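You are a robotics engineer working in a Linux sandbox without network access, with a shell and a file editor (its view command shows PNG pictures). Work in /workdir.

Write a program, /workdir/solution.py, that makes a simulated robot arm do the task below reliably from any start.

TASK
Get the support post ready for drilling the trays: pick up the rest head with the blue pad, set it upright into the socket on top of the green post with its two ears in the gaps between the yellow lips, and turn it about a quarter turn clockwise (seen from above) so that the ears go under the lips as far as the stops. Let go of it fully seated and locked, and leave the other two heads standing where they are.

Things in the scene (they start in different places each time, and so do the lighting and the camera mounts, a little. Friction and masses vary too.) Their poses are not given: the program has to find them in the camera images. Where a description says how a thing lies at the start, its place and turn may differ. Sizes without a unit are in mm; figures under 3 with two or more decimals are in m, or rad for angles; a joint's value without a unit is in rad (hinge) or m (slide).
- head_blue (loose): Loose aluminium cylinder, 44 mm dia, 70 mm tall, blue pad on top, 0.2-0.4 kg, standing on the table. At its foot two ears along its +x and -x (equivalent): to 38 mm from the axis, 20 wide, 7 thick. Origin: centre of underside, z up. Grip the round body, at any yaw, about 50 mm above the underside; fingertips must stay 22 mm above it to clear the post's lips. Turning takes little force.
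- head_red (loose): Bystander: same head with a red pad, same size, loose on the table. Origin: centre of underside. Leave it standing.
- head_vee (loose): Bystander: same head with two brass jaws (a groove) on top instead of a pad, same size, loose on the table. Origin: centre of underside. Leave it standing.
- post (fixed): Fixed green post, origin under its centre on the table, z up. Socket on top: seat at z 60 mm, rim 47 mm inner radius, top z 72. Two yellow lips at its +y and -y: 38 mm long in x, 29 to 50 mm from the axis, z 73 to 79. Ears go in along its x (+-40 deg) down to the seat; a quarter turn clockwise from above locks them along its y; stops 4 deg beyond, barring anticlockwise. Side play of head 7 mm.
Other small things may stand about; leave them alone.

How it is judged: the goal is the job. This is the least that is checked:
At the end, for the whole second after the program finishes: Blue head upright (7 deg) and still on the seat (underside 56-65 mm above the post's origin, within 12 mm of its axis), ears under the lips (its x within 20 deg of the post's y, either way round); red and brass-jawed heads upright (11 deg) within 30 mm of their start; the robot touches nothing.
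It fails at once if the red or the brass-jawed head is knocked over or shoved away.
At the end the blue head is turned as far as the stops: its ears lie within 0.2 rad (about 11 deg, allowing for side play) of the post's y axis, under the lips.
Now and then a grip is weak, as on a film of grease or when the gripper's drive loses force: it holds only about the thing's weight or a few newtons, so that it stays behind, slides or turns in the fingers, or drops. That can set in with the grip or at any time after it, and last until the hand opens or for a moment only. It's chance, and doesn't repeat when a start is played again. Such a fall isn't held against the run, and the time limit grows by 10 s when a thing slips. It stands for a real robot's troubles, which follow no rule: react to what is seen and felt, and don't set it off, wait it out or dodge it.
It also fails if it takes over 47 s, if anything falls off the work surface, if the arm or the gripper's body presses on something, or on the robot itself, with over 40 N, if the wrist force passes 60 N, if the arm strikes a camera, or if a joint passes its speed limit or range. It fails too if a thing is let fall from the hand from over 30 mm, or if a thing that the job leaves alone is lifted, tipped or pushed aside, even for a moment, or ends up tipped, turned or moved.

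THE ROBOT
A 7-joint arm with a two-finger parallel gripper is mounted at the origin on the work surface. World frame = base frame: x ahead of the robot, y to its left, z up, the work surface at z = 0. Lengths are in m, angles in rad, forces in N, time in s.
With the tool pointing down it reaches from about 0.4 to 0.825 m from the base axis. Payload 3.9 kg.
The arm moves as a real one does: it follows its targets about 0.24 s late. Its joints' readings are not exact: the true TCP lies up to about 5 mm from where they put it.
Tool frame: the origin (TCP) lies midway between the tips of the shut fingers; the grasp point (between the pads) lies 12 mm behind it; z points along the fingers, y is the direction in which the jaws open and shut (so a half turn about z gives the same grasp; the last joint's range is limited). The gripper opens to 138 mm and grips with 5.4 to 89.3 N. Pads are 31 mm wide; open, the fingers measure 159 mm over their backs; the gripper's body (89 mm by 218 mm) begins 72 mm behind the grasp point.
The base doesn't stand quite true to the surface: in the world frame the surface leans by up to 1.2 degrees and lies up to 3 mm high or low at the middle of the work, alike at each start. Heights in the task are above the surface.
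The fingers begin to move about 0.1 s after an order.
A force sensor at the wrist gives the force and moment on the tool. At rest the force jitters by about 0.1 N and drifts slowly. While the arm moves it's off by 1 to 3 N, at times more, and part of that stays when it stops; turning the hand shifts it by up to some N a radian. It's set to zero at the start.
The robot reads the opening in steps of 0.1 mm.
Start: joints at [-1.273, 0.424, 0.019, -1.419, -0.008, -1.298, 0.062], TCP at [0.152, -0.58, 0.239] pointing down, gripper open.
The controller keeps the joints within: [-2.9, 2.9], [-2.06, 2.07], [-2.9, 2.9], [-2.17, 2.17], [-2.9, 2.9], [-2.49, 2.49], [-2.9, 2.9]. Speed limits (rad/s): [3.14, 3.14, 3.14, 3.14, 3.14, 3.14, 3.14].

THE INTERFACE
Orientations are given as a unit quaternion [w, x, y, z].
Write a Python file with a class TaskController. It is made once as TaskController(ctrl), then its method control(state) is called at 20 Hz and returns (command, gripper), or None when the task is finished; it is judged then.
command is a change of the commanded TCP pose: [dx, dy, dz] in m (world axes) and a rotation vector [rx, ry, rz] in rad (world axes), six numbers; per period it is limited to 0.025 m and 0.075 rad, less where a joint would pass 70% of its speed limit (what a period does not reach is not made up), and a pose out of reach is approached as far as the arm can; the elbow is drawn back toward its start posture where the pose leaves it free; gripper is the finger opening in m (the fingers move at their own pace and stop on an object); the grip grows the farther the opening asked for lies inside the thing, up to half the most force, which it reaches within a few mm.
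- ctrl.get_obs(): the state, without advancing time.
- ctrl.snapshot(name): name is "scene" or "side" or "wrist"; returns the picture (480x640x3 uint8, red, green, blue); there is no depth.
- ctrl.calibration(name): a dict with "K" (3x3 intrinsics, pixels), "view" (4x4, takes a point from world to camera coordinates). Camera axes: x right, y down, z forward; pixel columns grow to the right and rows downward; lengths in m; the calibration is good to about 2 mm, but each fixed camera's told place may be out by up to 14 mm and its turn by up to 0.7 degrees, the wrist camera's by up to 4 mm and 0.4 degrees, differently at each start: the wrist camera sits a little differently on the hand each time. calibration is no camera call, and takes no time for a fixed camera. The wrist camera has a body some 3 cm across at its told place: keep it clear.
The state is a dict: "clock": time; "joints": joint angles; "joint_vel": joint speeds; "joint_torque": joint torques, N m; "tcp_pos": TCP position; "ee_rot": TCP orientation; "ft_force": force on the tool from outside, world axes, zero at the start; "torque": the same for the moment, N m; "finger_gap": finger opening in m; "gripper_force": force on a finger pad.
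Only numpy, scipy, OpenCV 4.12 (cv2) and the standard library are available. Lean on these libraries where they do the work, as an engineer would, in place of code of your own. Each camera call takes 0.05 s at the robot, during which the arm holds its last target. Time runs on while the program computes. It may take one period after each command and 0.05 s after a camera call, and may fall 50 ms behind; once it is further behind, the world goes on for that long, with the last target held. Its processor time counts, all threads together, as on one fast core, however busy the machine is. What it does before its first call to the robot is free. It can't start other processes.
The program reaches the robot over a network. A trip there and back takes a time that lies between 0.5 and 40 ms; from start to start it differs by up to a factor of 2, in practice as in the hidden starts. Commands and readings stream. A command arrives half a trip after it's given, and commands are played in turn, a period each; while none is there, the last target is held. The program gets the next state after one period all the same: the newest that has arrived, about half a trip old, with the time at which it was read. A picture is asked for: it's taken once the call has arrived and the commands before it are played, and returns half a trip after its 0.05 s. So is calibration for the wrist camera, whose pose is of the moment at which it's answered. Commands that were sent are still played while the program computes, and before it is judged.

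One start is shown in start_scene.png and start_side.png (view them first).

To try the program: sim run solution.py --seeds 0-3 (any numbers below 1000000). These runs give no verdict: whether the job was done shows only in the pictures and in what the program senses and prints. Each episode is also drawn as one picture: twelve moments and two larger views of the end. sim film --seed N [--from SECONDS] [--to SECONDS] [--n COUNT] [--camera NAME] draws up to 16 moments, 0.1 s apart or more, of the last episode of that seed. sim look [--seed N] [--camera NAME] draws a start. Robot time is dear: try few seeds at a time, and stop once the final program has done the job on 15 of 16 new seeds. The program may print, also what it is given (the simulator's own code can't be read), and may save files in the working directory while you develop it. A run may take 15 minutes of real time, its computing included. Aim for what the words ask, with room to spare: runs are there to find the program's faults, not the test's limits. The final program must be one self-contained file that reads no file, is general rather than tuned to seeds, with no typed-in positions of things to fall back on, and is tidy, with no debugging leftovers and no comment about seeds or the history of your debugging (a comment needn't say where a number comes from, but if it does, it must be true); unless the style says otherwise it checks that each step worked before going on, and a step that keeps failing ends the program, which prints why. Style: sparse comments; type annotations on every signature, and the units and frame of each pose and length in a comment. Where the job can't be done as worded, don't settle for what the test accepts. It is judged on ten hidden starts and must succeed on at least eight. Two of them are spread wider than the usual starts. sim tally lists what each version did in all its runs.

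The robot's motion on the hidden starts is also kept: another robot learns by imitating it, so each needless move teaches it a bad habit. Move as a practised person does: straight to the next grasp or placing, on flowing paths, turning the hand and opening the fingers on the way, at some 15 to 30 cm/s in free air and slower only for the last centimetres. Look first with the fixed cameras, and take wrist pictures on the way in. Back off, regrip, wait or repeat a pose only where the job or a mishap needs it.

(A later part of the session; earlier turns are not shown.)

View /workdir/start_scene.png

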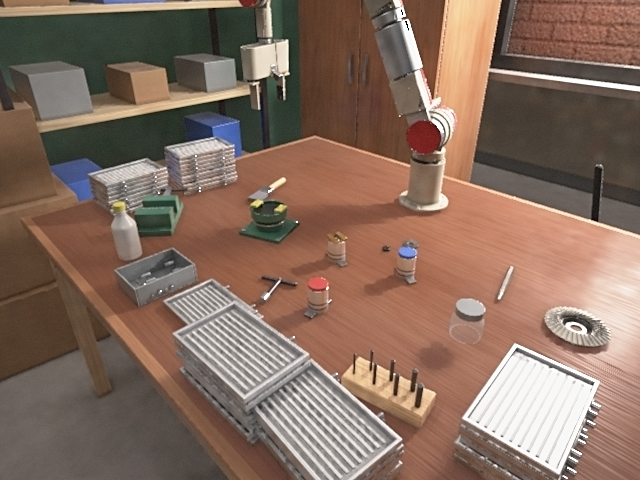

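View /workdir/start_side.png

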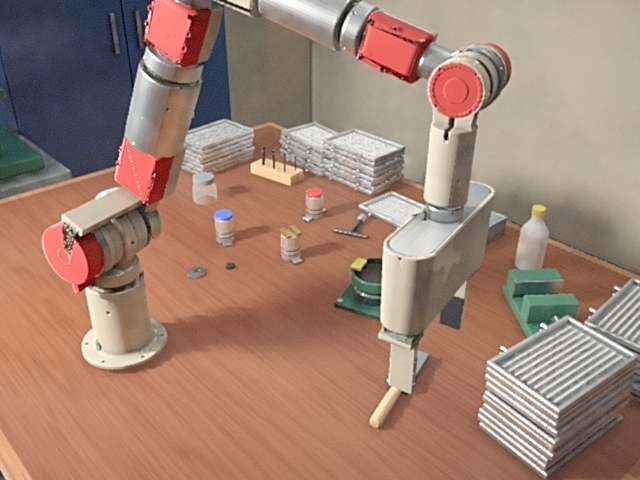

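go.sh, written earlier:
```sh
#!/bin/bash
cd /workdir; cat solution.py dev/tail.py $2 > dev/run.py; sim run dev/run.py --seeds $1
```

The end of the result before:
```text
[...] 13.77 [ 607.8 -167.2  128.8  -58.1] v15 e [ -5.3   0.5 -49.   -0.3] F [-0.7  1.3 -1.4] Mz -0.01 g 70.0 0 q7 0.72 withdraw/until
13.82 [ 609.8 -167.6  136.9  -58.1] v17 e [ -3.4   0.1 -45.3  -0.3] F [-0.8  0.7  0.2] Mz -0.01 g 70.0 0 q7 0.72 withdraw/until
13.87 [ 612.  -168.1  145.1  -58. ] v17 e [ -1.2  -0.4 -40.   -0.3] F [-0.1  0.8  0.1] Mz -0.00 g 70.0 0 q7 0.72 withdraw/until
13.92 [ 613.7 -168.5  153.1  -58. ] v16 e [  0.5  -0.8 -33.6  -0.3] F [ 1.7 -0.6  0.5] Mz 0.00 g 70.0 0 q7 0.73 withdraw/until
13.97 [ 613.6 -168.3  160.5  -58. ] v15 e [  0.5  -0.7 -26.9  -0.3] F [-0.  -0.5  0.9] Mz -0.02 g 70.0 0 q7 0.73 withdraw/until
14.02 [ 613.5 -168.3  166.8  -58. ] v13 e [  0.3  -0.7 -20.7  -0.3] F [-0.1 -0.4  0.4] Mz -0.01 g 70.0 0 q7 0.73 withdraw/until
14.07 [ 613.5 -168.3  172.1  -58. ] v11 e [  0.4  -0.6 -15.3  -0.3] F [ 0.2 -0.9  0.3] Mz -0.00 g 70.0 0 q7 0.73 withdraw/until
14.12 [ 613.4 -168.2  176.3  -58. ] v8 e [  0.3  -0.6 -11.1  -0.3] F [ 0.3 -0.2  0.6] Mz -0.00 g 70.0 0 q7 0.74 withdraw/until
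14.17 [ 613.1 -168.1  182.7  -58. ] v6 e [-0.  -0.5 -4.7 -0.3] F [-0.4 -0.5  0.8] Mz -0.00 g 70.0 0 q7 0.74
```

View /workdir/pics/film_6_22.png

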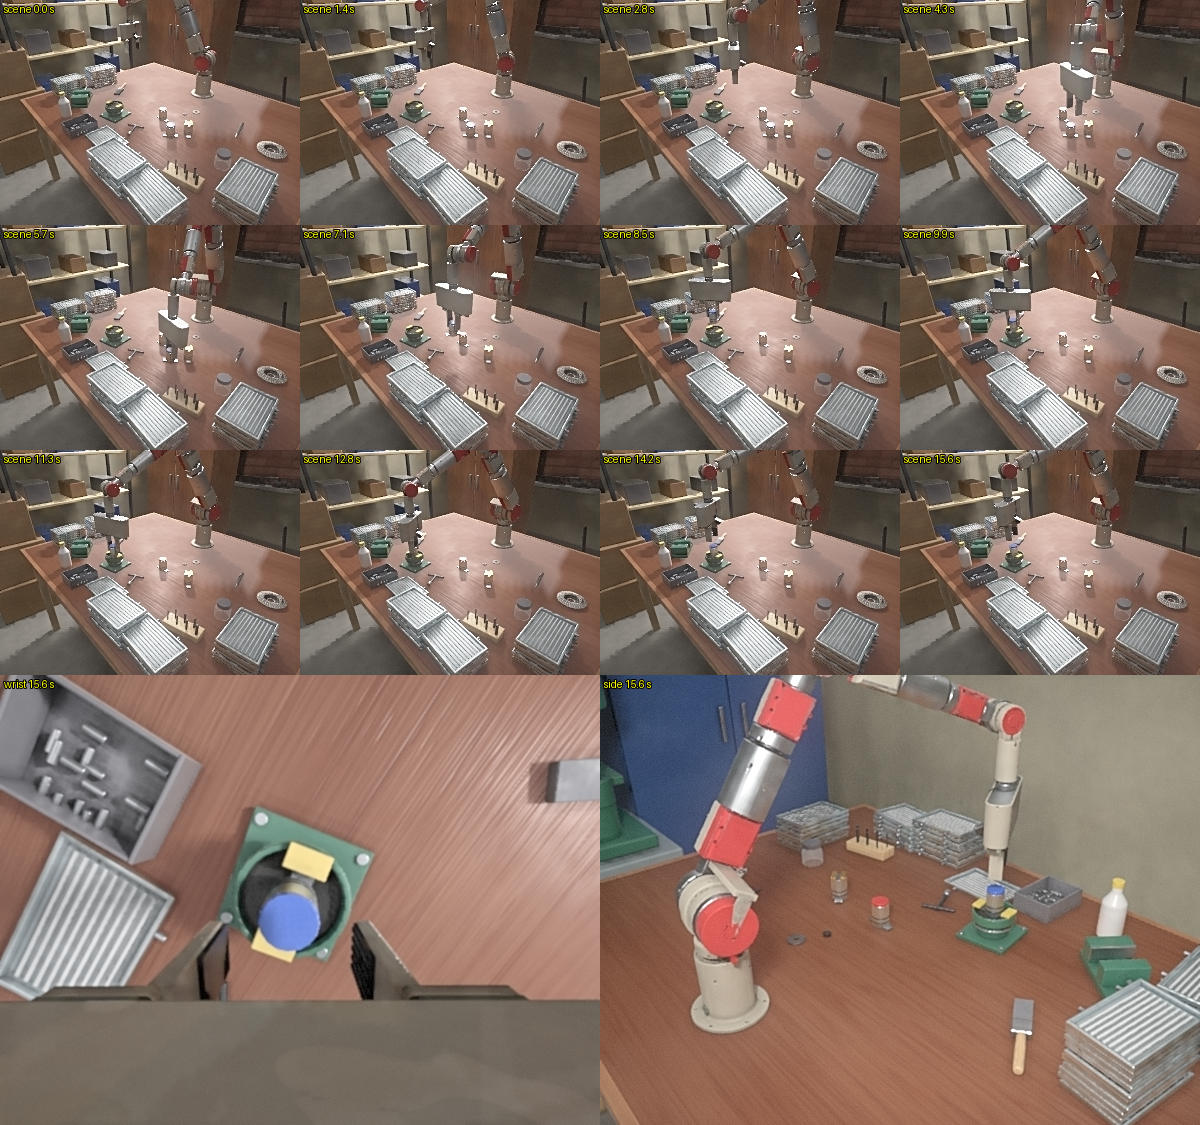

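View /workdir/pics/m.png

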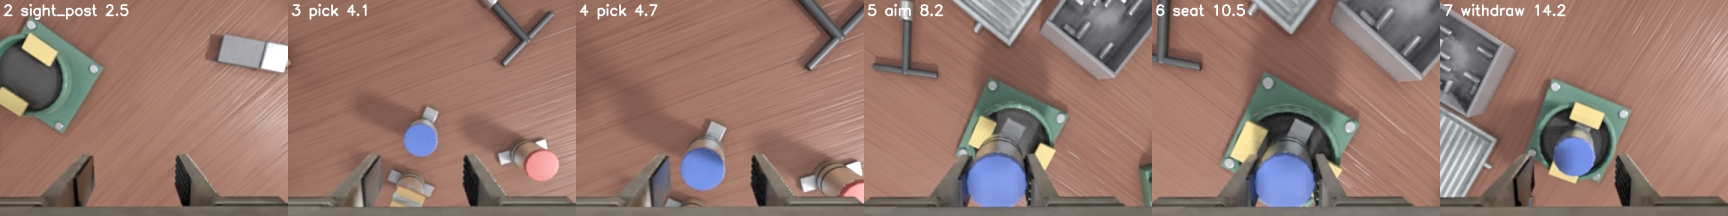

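```bash
cd /workdir; python3 - <<'E'
import pickle,numpy as np
d=pickle.load(open('data/r22951873.pkl','rb')); v=np.array([l[0]['joint_vel'] for l in d['log']]); print(np.abs(v).max(0),[d['log'][i][0]['clock'] for i in np.abs(v).argmax(0)])
s=open('solution.py').read()
s=s.replace("HEAD_RADIUS, HEAD_HEIGHT, PAD_THICKNESS = 0.022, 0.070, 0.004","HEAD_RADIUS, HEAD_HEIGHT = 0.022, 0.070\nPAD_RADIUS, PAD_THICKNESS = 0.0214, 0.004")
s=s.replace("view.intrinsics[0, 0] * HEAD_RADIUS / radius","view.intrinsics[0, 0] * PAD_RADIUS / radius").replace("outline = normals * HEAD_RADIUS + UP","outline = normals * PAD_RADIUS + UP")
s=s.replace("ramp = min(0.6, self.duration / 2)","ramp = min(RAMP, self.duration / 2)").replace("return cruise + 0.6 if cruise > 0.6 else max(2 * np.sqrt(0.6 * cruise), 0.3)","return cruise + RAMP if cruise > RAMP else max(2 * np.sqrt(RAMP * cruise), 0.3)")
s=s.replace("PERIOD, SHUTTER_DELAY = 0.05, 0.052  # s","PERIOD, RAMP, SHUTTER_DELAY = 0.05, 0.75, 0.052  # s")
s=s.replace("0.070, 0.030, 0.038","0.074, 0.030, 0.038")
s=s.replace('''    def look(self, name: str) -> View:''','''    def can_see(self, points: Array) -> bool:
        """Whether the wrist camera has a clear view of all the points just now."""
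        tool = tool_frame(self.state)
        view = View(np.empty((480, 640)), self.calibration["wrist"]["K"], tool @ self.mount, tool, self.state["finger_gap"])
        return bool(view.visible(points, view.hand_solids()).all())

    def look(self, name: str) -> View:''')
a=s.index("    def post_in_view"); b=s.index("    def close(")
s=s[:a]+'''    def in_view(self, centre: Array, radius: float, within: float) -> bool:
        """Whether a level disc is near the hand and in the wrist camera's clear view."""
        near = np.linalg.norm((centre - self.arm.pose[:3])[:2]) < within
        return bool(near) and self.arm.can_see(centre + ring(12) * radius)

    def approach(self, head: Placement) -> Steps:
        """Bring the open hand over the head, measuring post and head on the way."""
        arm = self.arm
        yaw = self.grasp_yaw(head)
        distance = np.linalg.norm(head.origin[:2] - arm.goal[:2])
        duration = stroke_time(distance * 1.03, yaw - arm.goal[3])
        arm.go(duration, xy=head.origin[:2], yaw=yaw)
        if distance > 0.04:
            arm.go(duration, z=TRAVEL_HEIGHT)
        top = head.origin + UP * HEAD_HEIGHT
        sighted, next_look = distance < 0.04, 0.0
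        while arm.time_left() > 0.35:
            yield
            if arm.now < next_look:
                continue
            if self.post and not self.post_measured and self.in_view(self.post.origin + UP * LIP_TOP, 0.06, 0.17):
                self.sight_post()
                next_look = arm.now + 0.3
            elif not sighted and self.in_view(top, 0.035, 0.2):
                pads = spot_pads(arm.look("wrist"), top[2])
                next_look = arm.now + 0.3
                if pads:
                    sighted = True
                    arm.go(max(arm.time_left(), 0.6), xy=max(pads, key=lambda pad: pad[0])[1][:2])

    def pick(self, head: Placement) -> Steps:
        arm = self.arm
        yield from self.approach(head)
        # The fingertips stay above the head until it has been measured from close by.
        above = head.origin[2] + HEAD_HEIGHT + 0.035
        arm.go(1.0, z=above)
        yield from self.until(lambda: self.off_goal() < 0.015 and arm.pose[2] < above + 0.055, 1.5)
        for _ in range(3):
            view = arm.look("wrist")
            origin = measure_head(view)
            if origin is not None:
                break
            yield from self.until(lambda: False, 0.2)
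        else:
            raise Mishap("the head is not standing where it was expected")
        ears = measure_ears(view, origin, [])
        self.ear_angle = wrap((head.yaw if ears is None else ears) - arm.goal[3], np.pi)
        arm.go(stroke_time(np.linalg.norm(origin[:2] - arm.goal[:2])), xy=origin[:2])
        yield from self.until(lambda: self.off_goal() < 0.007 and arm.time_left() < 0.5, 1.5)
        arm.go(0.9, z=origin[2] + GRIP_HEIGHT)
        free = arm.load(4)
        yield from self.until(lambda: arm.pose[2] < arm.goal[2] + 0.003 or arm.load()[2] - free[2] > 10, 2.0)
        if arm.load()[2] - free[2] > 10:
            raise Mishap("the fingers met something on the way down")
        yield from self.close()
        self.held = transform(np.linalg.inv(tool_frame(arm.state)), origin)
        self.held[1] = 0.0

'''+s[b:]
s=s.replace("arm.base[2] = arm.pose[2]\n","arm.base[2] = arm.pose[2] + 0.0005\n")
a=s.index("    def lock("); b=s.index("    def withdraw(")
s=s[:a]+'''    def lock(self) -> Steps:
        """Turn the seated head clockwise until the stops are felt."""
        arm = self.arm
        turned = np.pi / 4 + wrap(self.post.yaw - np.pi / 4 - arm.goal[3] - self.ear_angle, np.pi)
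        stop = arm.goal[3] + turned - LOCK_TURN
        if arm.goal[3] - stop > 0.3:
            arm.go(stroke_time(0.0, arm.goal[3] - stop - 0.2), yaw=stop + 0.2)
        free = self.free_load
        while arm.load()[5] - free[5] < STOP_TORQUE and arm.pose[3] > stop - 0.25:
            if arm.time_left() < 0.3:
                arm.base[3] -= 0.2 * PERIOD
            push = arm.load()[:3] - free[:3]
            arm.base[:3] += PERIOD * 0.001 * (push - np.clip(push, -6, 6))
            yield
            self.check_hold()
        felt = arm.load()[5] - free[5] >= STOP_TORQUE
        short = arm.pose[3] - stop
        # Let the wrist unwind, or it would spring round as the fingers open.
        arm.halt()
        arm.base[3] = arm.pose[3] + 0.015
        yield from self.until(lambda: False, 0.1)
        yield from self.until(lambda: arm.load()[5] - free[5] < STOP_TORQUE, 0.5)
        if not felt:
            raise Mishap("the stops were not felt, so the head has turned in the fingers")
        print("lock", np.degrees(short))

'''+s[b:]
s=s.replace("            free = arm.load(6)\n","            free = self.free_load = arm.load(6)\n")
s=s.replace("        self.steps = self.job()","        self.free_load = np.zeros(6)  # wrist force and moment with nothing touched\n        self.steps = self.job()")
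s=s.replace("        free = arm.load(4)\n","        free = self.free_load = arm.load(4)\n")
s=s.replace("UP = np","STOP_TORQUE = 0.25  # N m\nUP = np",1)
open('solution.py','w').write(s)
E
cat > dev/drop.py <<'E'
_T2=TaskController
class TaskController(_T2):
    t0=None; n=0
    def hook(s,r):
        if s.t0 is None and 'carry' in s.log[-1][4]: s.t0=s.arm.state['clock']; s.when=DROP[0]+(s.id%100)/100*(DROP[1]-DROP[0]); print('drop after',s.when)
        if s.t0 and s.arm.state['clock']>s.t0+s.when and s.n<5:
            s.n+=1; return r[0],0.047
        return r
E
cat > dev/drop1.py <<'E'
DROP=(1.3,2.0)
E
cat dev/drop.py >> dev/drop1.py; dev/go.sh 1-3 dev/drop1.py
```

```text
[0.54407057 0.26447047 0.25755052 0.30705226 0.21486507 0.51449395
 2.15531735] [7.3917, 6.2417, 11.3167, 0.8917, 13.0667, 6.2917, 13.1167]
seed 1: ran (21.24 s, 0.05 s of it while the program computed)
  peaks (forces smoothed over 0.04 s; joint_speed as a share of its limit): {'wrist_N': 7.31, 'joint_speed': 0.34}
  printed:
    id 23031472
      0.15 #1 spot_post [ 601.6 -236.4    0. ] 29.8
          contrast 33 at -24
          contrast 94 at -12
      0.15 #1 spot_head [551.1  40.    0. ] -10.0
      3.89 #3 measure_head [546.7  47.    2.6] tool [ -0.9  -0.4 141.2]
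          contrast 124 at -12
      3.89 #3 measure_ears -12.0
    drop after 1.804
    At 7.5 s: the head slipped out of the fingers
      8.37 #4 measure_head None
          contrast 15 at -32
      8.50 #6 spot_head [633.5   1.4   0. ] -32.0
      10.24 #8 measure_head None
      10.52 #9 measure_head None
      10.78 #10 measure_head None
    At 11.0 s: the head is not standing where it was expected
      11.85 #11 measure_head None
          contrast 10 at -32
      11.99 #13 spot_head [633.5   1.5   0. ] -32.0
      12.12 #14 spot_post [ 585.  -249.7    0. ] 30.9
      12.12 #14 measure_post [ 584.7 -248.7   -1.3] 30.4
      13.21 #16 measure_head None
      13.47 #17 measure_head None
      13.74 #18 measure_head None
    At 13.9 s: the head is not standing where it was expected
      14.87 #19 measure_head None
          contrast 13 at -32
      15.01 #21 spot_head [633.5   1.4   0. ] -32.0
      15.69 #23 measure_head None
      15.97 #24 measure_head None
      16.23 #25 measure_head None
    At 16.4 s: the head is not standing where it was expected
      17.31 #26 measure_head None
          contrast 12 at -32
      17.45 #28 spot_head [633.5   1.5   0. ] -32.0
      18.13 #30 measure_head None
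      18.41 #31 measure_head None
      18.68 #32 measure_head None
    At 18.9 s: the head is not standing where it was expected
      19.75 #33 measure_head None
          contrast 13 at -32
      19.88 #35 spot_head [633.5   1.4   0. ] -32.0
    Giving up: too many mishaps
seed 2: ran (20.32 s, 0.05 s of it while the program computed)
  peaks (forces smoothed over 0.04 s; joint_speed as a share of its limit): {'wrist_N': 5.88, 'joint_speed': 0.43}
  printed:
    id 23031431
      0.17 #1 spot_post [ 430.3 -321.7    0. ] -28.0
          contrast 62 at -68
          contrast 59 at -72
      0.17 #1 spot_head [665.3 141.    0. ] -70.0
      2.11 #2 spot_post [ 419.2 -349.4    0. ] -28.4
      2.11 #2 measure_post [ 418.8 -349.7    1.4] -28.3
      4.49 #3 measure_head [647.5 117.4  -1. ] tool [ 16.2  23.2 144. ]
          contrast 111 at -76
      4.49 #3 measure_ears -76.0
    drop after 1.5170000000000001
    At 8.6 s: the head slipped out of the fingers
      9.53 #4 measure_head None
          contrast 4 at 54
      9.68 #6 spot_head [ 498.8 -143.5    0. ] 54.0
      11.47 #7 measure_head None
      11.75 #8 measure_head None
      12.03 #9 measure_head None
    At 12.2 s: the head is not standing where it was expected
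      13.12 #10 measure_head None
          contrast 5 at 54
      13.28 #12 spot_head [ 498.6 -143.6    0. ] 54.0
      13.36 #13 measure_head None
      13.64 #14 measure_head None
      13.93 #15 measure_head None
    At 14.1 s: the head is not standing where it was expected
      15.01 #16 measure_head None
          contrast 5 at 54
      15.17 #18 spot_head [ 498.8 -143.4    0. ] 54.0
      15.25 #19 measure_head None
      15.53 #20 measure_head None
      15.82 #21 measure_head None
    At 16.0 s: the head is not standing where it was expected
      16.89 #22 measure_head None
          contrast 4 at 52
      17.06 #24 spot_head [ 498.7 -143.4    0. ] 52.0
      17.14 #25 measure_head None
      17.43 #26 measure_head None
      17.71 #27 measure_head None
    At 17.9 s: the head is not standing where it was expected
      18.79 #28 measure_head None
          contrast 6 at 52
      18.96 #30 spot_head [ 498.6 -143.6    0. ] 52.0
    Giving up: too many mishaps
seed 3: ran (18.49 s, 0.08 s of it while the program computed)
  peaks (forces smoothed over 0.04 s; joint_speed as a share of its limit): {'wrist_N': 6.57, 'joint_speed': 0.16}
  printed:
    id 23031425
      0.17 #1 spot_post [ 434.3 -276.5    0. ] 3.9
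          contrast 75 at 56
          contrast 75 at 56
      0.17 #1 spot_head [552.1 138.2   0. ] 56.0
      2.24 #2 spot_post [ 436.5 -270.1    0. ] 5.4
      2.24 #2 measure_post [ 436.7 -271.     3.4] 5.4
      4.24 #4 measure_head [553.2 144.5   1.3] tool [  2.2  -4.3 141.8]
          contrast 98 at 56
      4.24 #4 measure_ears 56.0
    drop after 1.475
    At 7.8 s: the head slipped out of the fingers
      8.67 #5 measure_head None
          contrast 6 at 36
      8.82 #7 spot_head [ 518.8 -118.1    0. ] 36.0
      9.66 #8 measure_head None
      9.94 #9 measure_head None
      10.22 #10 measure_head None
    At 10.4 s: the head is not standing where it was expected
      11.36 #11 measure_head None
          contrast 5 at 38
      11.51 #13 spot_head [ 518.5 -118.4    0. ] 38.0
      11.58 #14 measure_head None
      11.86 #15 measure_head None
      12.13 #16 measure_head None
    At 12.3 s: the head is not standing where it was expected
      13.21 #17 measure_head None
          contrast 5 at 36
      13.36 #19 spot_head [ 518.5 -118.4    0. ] 36.0
      13.43 #20 measure_head None
      13.72 #21 measure_head None
      14.00 #22 measure_head None
    At 14.2 s: the head is not standing where it was expected
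      15.08 #23 measure_head None
          contrast 7 at 36
      15.23 #25 spot_head [ 518.4 -118.4    0. ] 36.0
      15.31 #26 measure_head None
      15.59 #27 measure_head None
      15.88 #28 measure_head None
    At 16.1 s: the head is not standing where it was expected
      16.95 #29 measure_head None
          contrast 6 at 38
      17.10 #31 spot_head [ 518.7 -118.1    0. ] 38.0
    Giving up: too many mishaps
seed 1 drawn, picture: /workdir/pics/film_9_1.png
seed 2 drawn, picture: /workdir/pics/film_9_2.png
seed 3 drawn, picture: /workdir/pics/film_9_3.png
3 run
```

```bash
cd /workdir; python3 - <<'E'
import pickle,cv2,numpy as np
rows=[]
for r,ids in (('23031472',(4,8,5,6)),('23031431',(4,7,5,6)),('23031425',(5,8,6,7))):
    d=pickle.load(open(f'data/r{r}.pkl','rb')); t=[]
    for i in ids:
        p=d['pics'][i]; im=p['v']['image'][...,::-1]
        t.append(cv2.resize(im[:360,80:560],(440,330)) if p['n']=='wrist' else cv2.resize(im[150:315,190:410],(440,330),interpolation=cv2.INTER_CUBIC))
    rows.append(np.hstack(t))
cv2.imwrite('pics/m.png',np.vstack(rows))
E
```

View /workdir/pics/m.png

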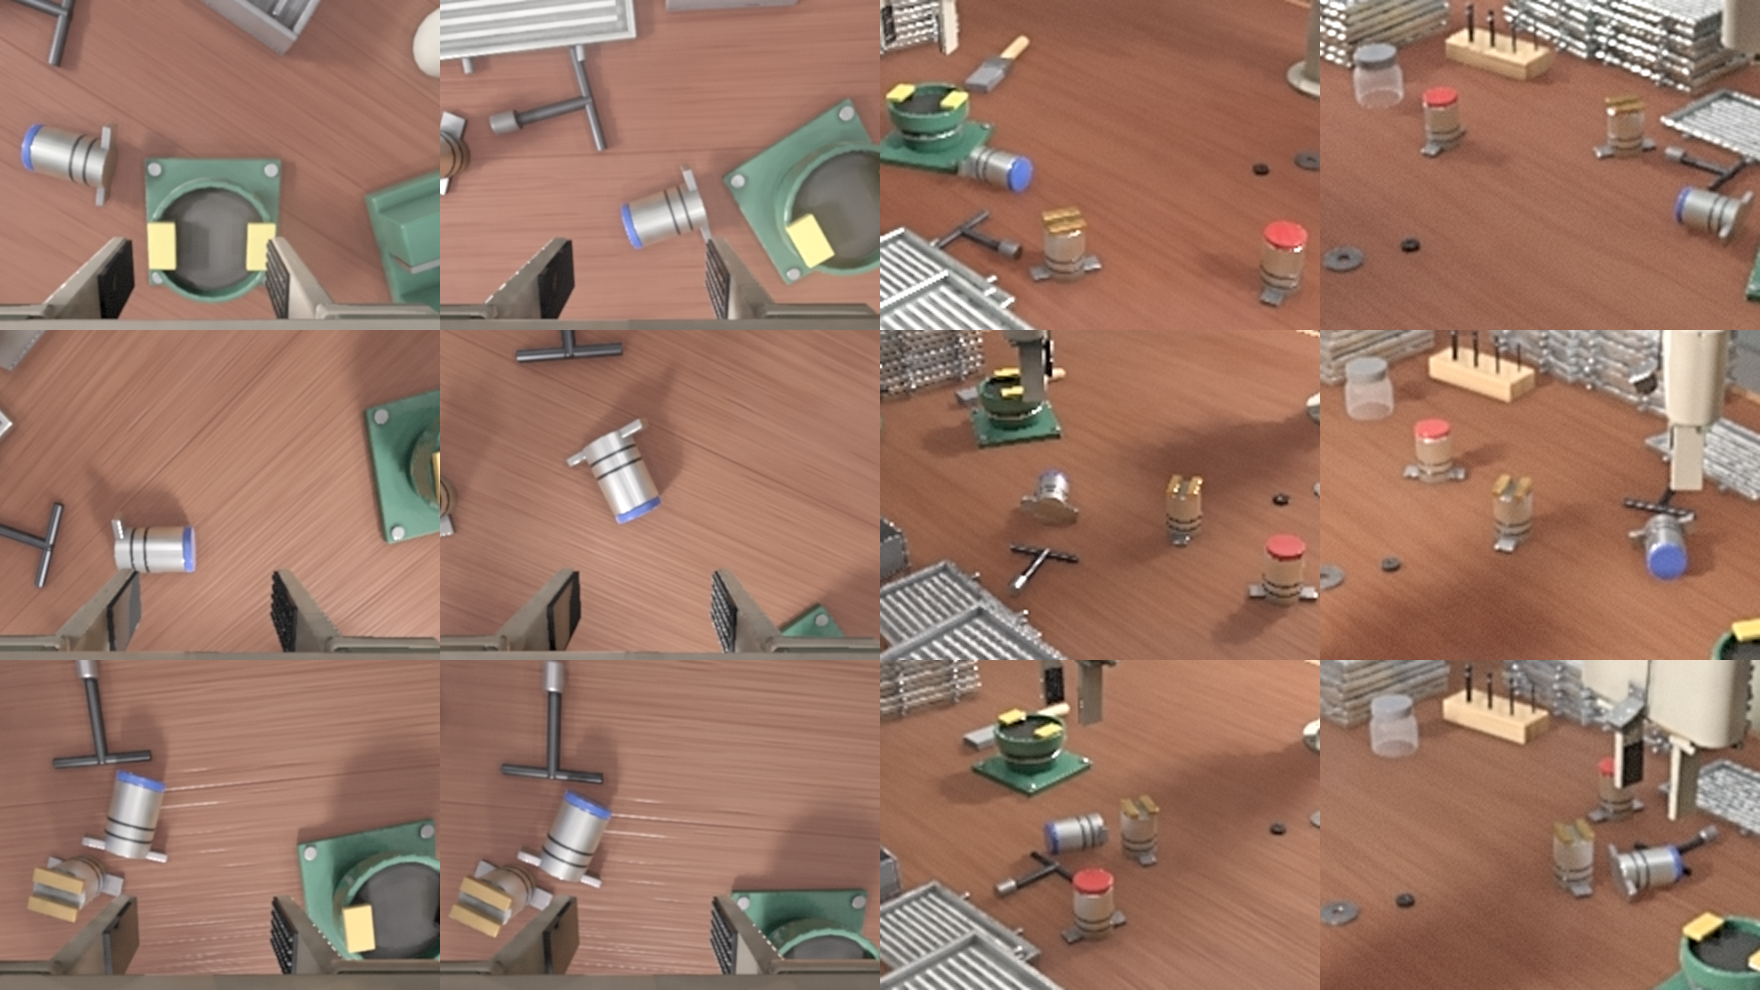

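```bash
cd /workdir; cat > dev/kin.py <<'E'
import pickle,glob,numpy as np
from scipy.spatial.transform import Rotation as R
from scipy.optimize import least_squares
np.set_printoptions(precision=4,suppress=True,linewidth=200)
def fk(q,p,sg):
    d1,L1,L2,L3,e1,e2,y0=p
    Rm=R.from_euler('z',q[:,0]*sg[0])*R.from_euler('y',q[:,1]); x=np.array([0,0,d1])
    Rm=Rm*R.from_euler('z',q[:,2]*sg[1]); x=x+Rm.apply([e1,0,L1])
    Rm=Rm*R.from_euler('y',-q[:,3]); x=x+Rm.apply([e2,0,L2])
    Rm=Rm*R.from_euler('z',q[:,4]*sg[2])*R.from_euler('y',-q[:,5])*R.from_euler('z',q[:,6]*sg[3]+y0)
    return x+Rm.apply([0,0,L3]),Rm
if __name__=='__main__':
    S=[l[0] for f in glob.glob('data/*.pkl') for l in pickle.load(open(f,'rb'))['log'][::3]]
    q=np.array([s['joints'] for s in S]); P=np.array([s['tcp_pos'] for s in S]); Q=R.from_quat([s['ee_rot'] for s in S],scalar_first=True)
    print(q.min(0),q.max(0))
    for sg in [(1,a,b,c) for a in(1,-1) for b in (1,-1) for c in(1,-1)]:
        def res(p):
            x,r=fk(q,p,sg); return np.r_[(x-P).ravel(),.3*(r*Q.inv()).as_rotvec().ravel()]
        o=least_squares(res,[.3,.4,.4,.4,0,0,3.1]); print(sg,o.x,np.abs(o.fun).max())
E
python3 dev/kin.py; python3 dev/pics.py 23031472 23031431 23031425 >/dev/null; python3 dev/log.py 23031472 1.5 8.5 3;  python3 dev/log.py 23031431 3.4 6.5 2
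```

```text
[-1.2766  0.2388 -0.226  -1.8587 -0.1629 -1.2939 -0.8433] [ 0.4029  0.6944  0.3865 -1.3485  0.1574 -0.7833  1.5743]
(1, 1, 1, 1) [ 1.7136  0.5238  0.3891  1.8845 -0.009  -0.0333  3.1416] 0.041530317711438114
(1, 1, 1, -1) [ 1.7136  0.5238  0.3891  1.8845 -0.009  -0.0333  3.3907] 0.8698469707572575
(1, 1, -1, 1) [-0.2274  0.4764  0.4092 -0.1489  0.0149 -0.      3.1077] 0.07950975150398891
(1, 1, -1, -1) [-0.2274  0.4764  0.4092 -0.1489  0.0149 -0.      3.3561] 0.8456894836721333
(1, -1, 1, 1) [-0.9527  0.5216  0.401  -0.8207 -0.0121 -0.0026  3.0126] 0.1773351476058867
(1, -1, 1, -1) [-0.9527  0.5216  0.401  -0.8207 -0.0121 -0.0026  3.2611] 0.8278708229114221
(1, -1, -1, 1) [ 1.5238  0.809   0.3024  2.1771 -0.1519 -0.1764  2.9784] 0.21416319971345568
(1, -1, -1, -1) [ 1.5238  0.809   0.3024  2.1771 -0.1519 -0.1764  3.2275] 0.8172354983288326
1.50 [ 306.4 -428.6  227.3  -56.4] v26 e [-47.1 -61.7   9.2  -7.2] F [ 0.6  0.5 -0.3] Mz -0.00 g 74.0 0 q7 0.13 pick/approach
1.65 [ 331.1 -398.2  222.9  -52.9] v26 e [-45.2 -63.2   9.3  -7.2] F [-0.   2.1 -0.5] Mz 0.02 g 74.0 0 q7 0.15 pick/approach
1.80 [ 354.8 -367.1  218.6  -49.5] v26 e [-43.2 -64.8   9.4  -7.2] F [-0.1  1.7  1.1] Mz 0.03 g 74.0 0 q7 0.17 pick/approach
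1.95 [ 377.4 -335.1  214.2  -46. ] v26 e [-41.3 -66.3   9.4  -7.2] F [ 2.1  1.6 -0.6] Mz 0.03 g 74.0 0 q7 0.19 pick/approach
2.10 [ 399.1 -302.4  209.8  -42.5] v26 e [-39.3 -67.9   9.5  -7.2] F [ 0.9  1.3 -0.4] Mz 0.02 g 74.0 0 q7 0.21 pick/approach
2.25 [ 419.7 -268.9  205.4  -39.1] v26 e [-37.3 -69.5   9.5  -7.2] F [ 2.6  1.8 -0.7] Mz 0.04 g 74.0 0 q7 0.23 pick/approach
2.40 [ 439.3 -234.6  201.7  -35.6] v26 e [-35.3 -71.1  10.2  -7.2] F [1.5 0.5 1.1] Mz 0.03 g 74.0 0 q7 0.26 pick/approach
2.55 [ 458.1 -199.7  199.7  -32.1] v26 e [-33.2 -72.8  12.7  -7.2] F [ 0.9  2.  -0.6] Mz 0.04 g 74.0 0 q7 0.28 pick/approach
2.70 [ 475.7 -163.9  196.2  -28.7] v27 e [-31.1 -74.5  13.6  -7.2] F [1.3 0.6 1.1] Mz 0.03 g 74.0 0 q7 0.31 pick/approach
2.92 [ 495.7 -109.   187.1  -23.5] v26 e [-27.9 -64.3   9.6  -6.1] F [0.9 2.1 0.1] Mz 0.04 g 74.0 0 q7 0.35 pick/approach
3.08 [505.  -77.1 182.6 -20.5] v22 e [-32.5 -78.3  10.1  -7. ] F [ 0.6  1.8 -0.5] Mz 0.04 g 74.0 0 q7 0.37 pick/approach
3.23 [517.1 -49.3 178.4 -18.2] v20 e [-27.  -79.6   8.8  -7. ] F [ 2.1 -0.5 -0.9] Mz 0.04 g 74.0 0 q7 0.39 pick/approach
3.38 [530.6  -6.8 174.2 -14.6] v30 e [-15.9 -51.    7.2  -4.4] F [ 2.9  2.3 -1.6] Mz 0.04 g 74.0 0 q7 0.42 pick/until
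3.52 [537.1  28.6 171.3 -11.6] v24 e [ -9.8 -19.1  12.6  -1.6] F [-0.6  3.5 -0.6] Mz 0.06 g 74.0 0 q7 0.43 pick/until
3.67 [542.4  44.6 166.5 -10.3] v12 e [-4.6 -3.1 23.7 -0.3] F [ 0.9  3.1 -0.2] Mz 0.06 g 74.0 0 q7 0.44 pick/until
3.83 [549.4  45.9 151.9 -10.4] v7 e [ 2.5 -1.7 29.1 -0.4] F [ 1.   2.8 -0.3] Mz 0.06 g 74.0 0 q7 0.44 pick/until
4.04 [549.   41.7 137.5 -10.9] v9 e [ 2.3 -5.4 35.7 -0.9] F [0.9 3.4 0.3] Mz 0.04 g 74.0 0 q7 0.44 pick/until
4.19 [546.9  37.6 120.2 -11.3] v12 e [ 0.3 -9.5 37.5 -1.3] F [0.8 1.  0. ] Mz 0.05 g 74.0 0 q7 0.44 pick/until
4.34 [547.2  43.9 100.8 -10.7] v14 e [ 0.6 -3.2 34.9 -0.7] F [1.3 2.6 0.5] Mz 0.06 g 74.0 0 q7 0.44 pick/until
4.49 [547.1  45.4  82.5 -10.5] v12 e [ 0.5 -1.6 27.3 -0.5] F [1.1 3.  0.4] Mz 0.04 g 74.0 0 q7 0.44 pick/until
4.64 [546.8  46.1  67.2 -10.3] v10 e [ 0.2 -0.9 14.7 -0.3] F [ 1.8  2.3 -0.1] Mz 0.04 g 74.0 0 q7 0.44 pick/until
4.79 [546.8  46.1  58.  -10.2] v6 e [ 0.1 -1.   5.4 -0.2] F [ 0.9  2.4 -0. ] Mz 0.05 g 74.0 0 q7 0.43 pick/until
4.94 [546.7  46.6  54.2 -10.2] v3 e [ 0.1 -0.4  1.6 -0.2] F [1.1 2.3 0.1] Mz 0.06 g 74.0 0 q7 0.43 pick/close/until
5.09 [546.1  47.8  52.5 -10.1] v1 e [-0.6  0.8 -0.  -0.1] F [0.9 2.5 0.3] Mz 0.06 g 61.1 0 q7 0.42 pick/close/until
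5.24 [545.1  48.4  52.2 -10. ] v1 e [-1.5  1.4 -1.2 -0. ] F [1.2 3.1 4.6] Mz 0.05 g 43.3 45 q7 0.41 carry/until
5.39 [545.1  48.4  52.1 -10. ] v0 e [ -1.5   1.3 -10.9  -0. ] F [1.3 2.8 7.6] Mz 0.05 g 43.3 45 q7 0.41 carry/until
5.54 [545.   48.4  52.2 -10. ] v0 e [ -1.7   1.3 -35.7  -0. ] F [ 3.4  2.2 -0.2] Mz 0.06 g 43.3 45 q7 0.40 carry/until
5.69 [538.8  49.6  61.   -9.9] v7 e [ -7.9   2.5 -60.7   0.1] F [-1.2  2.4 -5.2] Mz 0.04 g 43.3 45 q7 0.39 carry/until
5.84 [546.   48.2  87.6 -10.1] v18 e [ -0.6   1.3 -63.2  -0.1] F [ 2.6  1.9 -2.7] Mz 0.05 g 43.3 45 q7 0.39 carry/until
5.99 [545.4  48.4 116.9 -10.1] v20 e [ -1.8   4.3 -48.7  -0.5] F [-0.1  1.7 -2.6] Mz 0.05 g 43.3 45 q7 0.38 carry/until
6.14 [546.1  47.8 141.7  -9.9] v17 e [ -3.4  15.7 -26.3  -2.1] F [ 1.3  3.4 -1.9] Mz 0.05 g 43.3 45 q7 0.37 carry/until
6.29 [546.9  44.1 156.7  -8.9] v10 e [ -7.1  36.  -11.3  -4.7] F [ 1.2  2.9 -2.4] Mz 0.05 g 43.3 45 q7 0.34 carry/until
6.44 [549.3  35.8 162.9  -6.4] v7 e [-11.1  62.1  -5.1  -7.2] F [ 1.   6.8 -2.8] Mz 0.04 g 43.3 45 q7 0.28 carry/until
6.59 [554.7  10.9 167.6  -3. ] v17 e [-13.1  76.7  -0.4  -9.6] F [ 0.4  3.4 -3.3] Mz 0.05 g 43.3 45 q7 0.17 carry/until
6.74 [561.4 -22.5 170.1   1.6] v23 e [-13.9  83.1   2.1 -10.8] F [ 0.7  2.1 -1.8] Mz 0.07 g 43.3 45 q7 0.03 carry/until
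6.89 [568.5 -61.7 170.6   6.8] v27 e [-14.2  83.6   2.6 -11.5] F [ 1.1  2.6 -3.5] Mz 0.06 g 43.3 45 q7 -0.13 carry/until
7.04 [ 575.8 -103.4  170.7   12.3] v28 e [-14.   79.6   2.7 -11.5] F [ 1.5  4.3 -3.2] Mz 0.07 g 43.3 45 q7 -0.29 carry/until
7.19 [ 582.2 -146.1  171.    17.7] v29 e [-13.1  66.4   3.  -10.5] F [-0.1  3.9 -1.1] Mz 0.07 g 45.0 0 q7 -0.45 carry/until
7.34 [ 589.8 -181.5  171.7   22.9] v24 e [-8.8 48.6  3.7 -7.8] F [-0.6  3.  -0. ] Mz 0.08 g 46.9 0 q7 -0.59 carry/until
7.49 [ 594.6 -209.7  171.8   26.9] v19 e [-5.  25.7  3.8 -4.6] F [0.5 2.9 0.8] Mz 0.05 g 35.6 0 q7 -0.69 recover/until
7.64 [ 597.3 -227.1  171.7   29.3] v12 e [-2.4  8.3  3.7 -2.2] F [-0.2  3.1  0.2] Mz 0.06 g 33.6 0 q7 -0.76 recover/until
7.79 [ 598.4 -233.7  170.7   30.5] v4 e [-1.2  1.8  2.7 -1. ] F [-0.2  3.4  0.5] Mz 0.06 g 67.0 0 q7 -0.79 recover/until
7.94 [ 600.1 -233.5  168.9   31.2] v2 e [ 0.5  2.   0.9 -0.3] F [0.3 3.5 0.5] Mz 0.08 g 73.7 0 q7 -0.80 recover/until
8.09 [ 600.4 -234.2  168.    31.4] v1 e [ 0.7  1.3  0.  -0.1] F [0.  4.3 0.2] Mz 0.08 g 74.0 0 q7 -0.81 recover/until
8.24 [ 599.4 -236.4  167.6   31.2] v2 e [-0.2 -0.9 -0.4 -0.3] F [-0.   4.1 -0. ] Mz 0.08 g 74.0 0 q7 -0.81 recover/until
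3.46 [585.3  -7.7 185.3 -71.6] v26 e [-43.4 -76.7   9.7  -1.1] F [-0.1  0.   0.3] Mz 0.01 g 74.0 0 q7 1.38 pick/approach
3.56 [598.2  14.9 183.  -71.4] v26 e [-41.8 -75.9   9.7  -1.1] F [ 0.9  0.5 -0.2] Mz -0.00 g 74.0 0 q7 1.42 pick/approach
3.66 [610.9  37.5 180.6 -71.3] v26 e [-38.7 -71.9   9.3  -1. ] F [-0.4 -1.  -0.3] Mz -0.00 g 74.0 0 q7 1.45 pick/approach
3.76 [623.   59.9 178.3 -71.1] v26 e [-33.9 -64.    8.5  -1. ] F [-0.2  0.4  0.3] Mz 0.01 g 74.0 0 q7 1.48 pick/approach
3.86 [633.9  80.9 176.  -70.9] v24 e [-27.8 -52.7   7.3  -0.9] F [ 0.1 -0.4  1.2] Mz 0.00 g 74.0 0 q7 1.51 pick/until
3.96 [643.1  99.8 174.1 -70.7] v21 e [-21.2 -39.1   7.2  -0.7] F [ 0.8  0.3 -0. ] Mz 0.00 g 74.0 0 q7 1.54 pick/until
4.06 [650.4 116.5 172.4 -70.4] v18 e [-14.8 -24.3  10.1  -0.4] F [ 1.5 -0.1 -1.1] Mz 0.00 g 74.0 0 q7 1.55 pick/until
4.16 [656.3 130.  170.2 -70.1] v15 e [ -9.  -11.   16.2  -0.1] F [-1.   0.4  0.5] Mz 0.01 g 74.0 0 q7 1.57 pick/until
4.26 [659.5 140.  166.5 -69.8] v11 e [-5.8 -1.  23.8  0.2] F [1.7 0.1 0.4] Mz 0.01 g 74.0 0 q7 1.57 pick/until
4.36 [660.9 143.8 160.7 -69.7] v7 e [-4.4  2.8 30.4  0.3] F [-0.5  0.8  0.2] Mz -0.00 g 74.0 0 q7 1.57 pick/until
4.54 [668.3 137.  147.4 -70.5] v9 e [ 4.2 -2.5 30.9 -0.5] F [-0.4  0.   0.7] Mz -0.00 g 74.0 0 q7 1.57 pick/until
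4.64 [669.7 131.1 138.6 -71.1] v11 e [11.  -1.  30.6 -1.1] F [ 0.5 -1.1  0.6] Mz 0.00 g 74.0 0 q7 1.57 pick/until
4.74 [666.1 128.1 128.8 -71.3] v11 e [14.8  5.6 23.6 -1.3] F [ 0.1 -1.9  0.8] Mz -0.01 g 74.0 0 q7 1.57 pick/until
4.84 [662.9 133.1 118.7 -70.6] v12 e [15.  15.1 13.7 -0.6] F [ 0.7  0.7 -0.4] Mz 0.00 g 74.0 0 q7 1.57 pick/until
4.94 [658.3 136.7 109.7 -69.8] v11 e [10.8 19.3  4.7  0.2] F [ 1.9 -0.8 -0.3] Mz 0.01 g 74.0 0 q7 1.56 pick/until
5.04 [649.4 134.5 102.7 -69.4] v12 e [ 1.9 17.1 -2.3  0.6] F [-1.4  0.4 -1.5] Mz 0.00 g 74.0 0 q7 1.55 pick/until
5.14 [647.2 127.1 101.7 -69.7] v8 e [-0.4  9.7 -3.3  0.3] F [-0.3 -0.7 -0.4] Mz 0.01 g 74.0 0 q7 1.54 pick/until
5.24 [648.  118.3 102.7 -70.3] v9 e [ 0.5  0.9 -1.8 -0.3] F [-0.   0.2 -0.2] Mz 0.01 g 74.0 0 q7 1.53 pick/until
5.34 [648.7 108.7 103.7 -71. ] v10 e [ 1.2 -8.7  2.3 -1. ] F [-0.  -0.7 -0.1] Mz -0.00 g 74.0 0 q7 1.53 pick/until
5.44 [648.7 106.6 104.1 -71.2] v2 e [  1.1 -10.8  10.   -1.2] F [ 0.1 -1.8  0.4] Mz -0.01 g 74.0 0 q7 1.53 pick/until
5.54 [648.1 113.1 103.2 -70.7] v7 e [ 0.6 -4.3 20.1 -0.7] F [-0.8 -0.7  0.5] Mz 0.00 g 74.0 0 q7 1.53 pick/until
5.64 [648.1 121.5 101.7 -70. ] v9 e [ 0.6  4.1 30.9 -0. ] F [ 0.3  0.6 -0.2] Mz 0.00 g 74.0 0 q7 1.52 pick/until
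5.74 [648.1 125.4  97.  -69.6] v6 e [ 0.6  8.  37.1  0.4] F [ 0.9 -0.4  1.5] Mz 0.01 g 74.0 0 q7 1.52 pick/until
5.84 [647.2 124.6  85.7 -69.7] v11 e [-0.3  7.3 33.1  0.3] F [-0.3  0.4  0.6] Mz -0.00 g 74.0 0 q7 1.52 pick/until
5.94 [647.7 119.   73.9 -70.1] v13 e [ 0.1  1.6 24.4 -0.1] F [-0.2 -0.6 -0.3] Mz -0.01 g 74.0 0 q7 1.52 pick/until
6.04 [648.4 112.3  63.5 -70.7] v12 e [ 0.8 -5.1 14.6 -0.7] F [-0.3 -0.1  0. ] Mz -0.02 g 74.0 0 q7 1.52 pick/until
6.14 [648.  108.5  56.6 -70.9] v8 e [ 0.5 -8.9  7.7 -0.9] F [-0.1 -1.4 -0.5] Mz -0.00 g 74.0 0 q7 1.52 pick/until
6.24 [647.7 112.9  52.4 -70.6] v6 e [ 0.2 -4.5  3.4 -0.6] F [-0.1 -1.5 -0.3] Mz 0.01 g 74.0 0 q7 1.52 pick/until
6.34 [647.5 120.   50.2 -70.1] v7 e [-0.   2.6  1.2 -0.1] F [ 0.2  0.7 -0.5] Mz 0.00 g 74.0 0 q7 1.52 pick/close/until
6.44 [646.8 123.1  49.4 -69.8] v3 e [-0.7  5.7  0.4  0.2] F [0.1 0.2 0.1] Mz -0.00 g 73.0 0 q7 1.51 pick/close/until
```

```bash
cd /workdir; cat > dev/kin.py <<'E'
import pickle,glob,numpy as np
from scipy.spatial.transform import Rotation as R
from scipy.optimize import least_squares
np.set_printoptions(precision=4,suppress=True,linewidth=200)
def fk(q,p,sg=(1,1,1,1)):
    d1,L1,L2,e0,e1,e2,y1,y2,e3=p; L3=.39
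    Rm=R.from_euler('z',q[:,0]*sg[0]); x=Rm.apply([e0,0,d1]); Rm=Rm*R.from_euler('y',q[:,1])
    Rm=Rm*R.from_euler('z',q[:,2]*sg[1]); x=x+Rm.apply([e1,y1,L1])
    Rm=Rm*R.from_euler('y',-q[:,3]); x=x+Rm.apply([e2,0,L2])
    Rm=Rm*R.from_euler('z',q[:,4]*sg[2])*R.from_euler('y',-q[:,5]); x=x+Rm.apply([e3,y2,0]); Rm=Rm*R.from_euler('z',q[:,6]*sg[3]+np.pi)
    return x+Rm.apply([0,0,L3]),Rm
if __name__=='__main__':
    S=[l[0] for f in glob.glob('data/*.pkl') for l in pickle.load(open(f,'rb'))['log'][::3]]
    q=np.array([s['joints'] for s in S]); P=np.array([s['tcp_pos'] for s in S]); Q=R.from_quat([s['ee_rot'] for s in S],scalar_first=True)
    def res(p):
        x,r=fk(q,p); return np.r_[(x-P).ravel(),.3*(r*Q.inv()).as_rotvec().ravel()]
    o=least_squares(res,[.3,.4,.4,0,0,0,0,0,0]); n=len(S)*3; print(o.x,np.abs(o.fun[:n]).max(),np.abs(o.fun[n:]).max())
E
python3 dev/kin.py
cat > dev/sway.py <<'E'
import pickle,glob,numpy as np,sys,cv2
rows=[]
for r in sys.argv[1:]:
    L=pickle.load(open(f'data/r{r}.pkl','rb')); t=np.array([l[0]['clock'] for l in L['log']]); s=np.array([l[1] for l in L['log']]); p=np.array([l[2] for l in L['log']])
    ref=np.array([np.interp(t-.31,t,s[:,i]) for i in range(3)]).T; e=p[:,:3]-ref
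    im=np.full((170,1600,3),255,np.uint8); X=(t*100).astype(int)
    for k in (-7,0,7): cv2.line(im,(0,85+k*4),(1600,85+k*4),(200,200,200))
    for k in range(16): cv2.putText(im,str(k),(k*100,168),0,.4,(0,0,0))
    for pc in L['pics']: cv2.line(im,(int(pc['t']*100),0),(int(pc['t']*100),170),(0,200,200))
    v=np.linalg.norm(np.gradient(p[:,:3],t,axis=0),axis=1)
    for y,c in ((85-e[:,0]*4000,(0,0,255)),(85-e[:,1]*4000,(0,150,0)),(168-p[:,2]*600,(255,0,0)),(168-v*400,(0,0,0))): cv2.polylines(im,[np.c_[X,y].astype(np.int32)],False,c,1,cv2.LINE_AA)
    cv2.putText(im,r,(5,12),0,.4,(0,0,0)); rows.append(im)
cv2.imwrite('pics/m.png',np.vstack(rows))
E
python3 dev/sway.py 22951873 23031472 23031431 23031425
```

View /workdir/pics/m.png

```text
[ 0.2996  0.4796  0.4069  0.0086  0.004  -0.0018  0.0176 -0.051   0.0002] 0.01713386741179851 2.3319943591730736e-16
```

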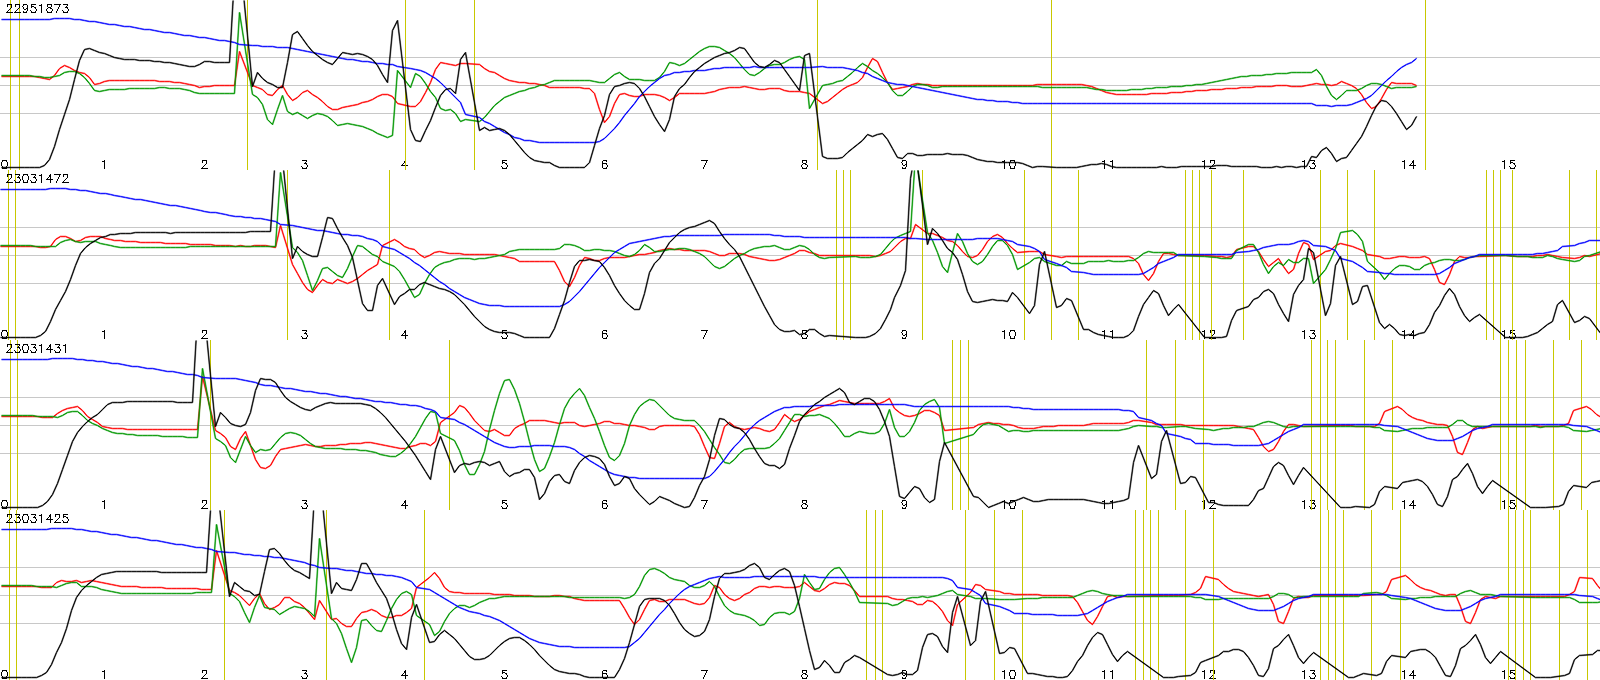

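```bash
cd /workdir; python3 - <<'E'
s=open('dev/kin.py').read()
s=s.replace("y1,y2,e3=p","y1,y2,e3,y0,y3,y4,e4=p").replace("Rm.apply([e0,0,d1]); Rm=Rm*R.from_euler('y',q[:,1])","Rm.apply([e0,y0,d1]); Rm=Rm*R.from_euler('y',q[:,1]); x=x+Rm.apply([e4,0,0])").replace("[e2,0,L2]","[e2,0,L2]").replace("Rm.apply([0,0,L3])","Rm.apply([y3,y4,L3])").replace("[.3,.4,.4,0,0,0,0,0,0]","[.3,.4,.4]+[0]*10").replace("print(o.x,","np.save('dev/kin.npy',o.x); print(o.x,")
open('dev/kin.py','w').write(s)
E
python3 dev/kin.py
```

```text
[ 0.2806  0.502   0.4059 -0.002  -0.0019 -0.0002 -0.057  -0.0414 -0.002   0.0657 -0.0001 -0.      0.0019] 0.0010845662083440732 2.3319943591730736e-16
```

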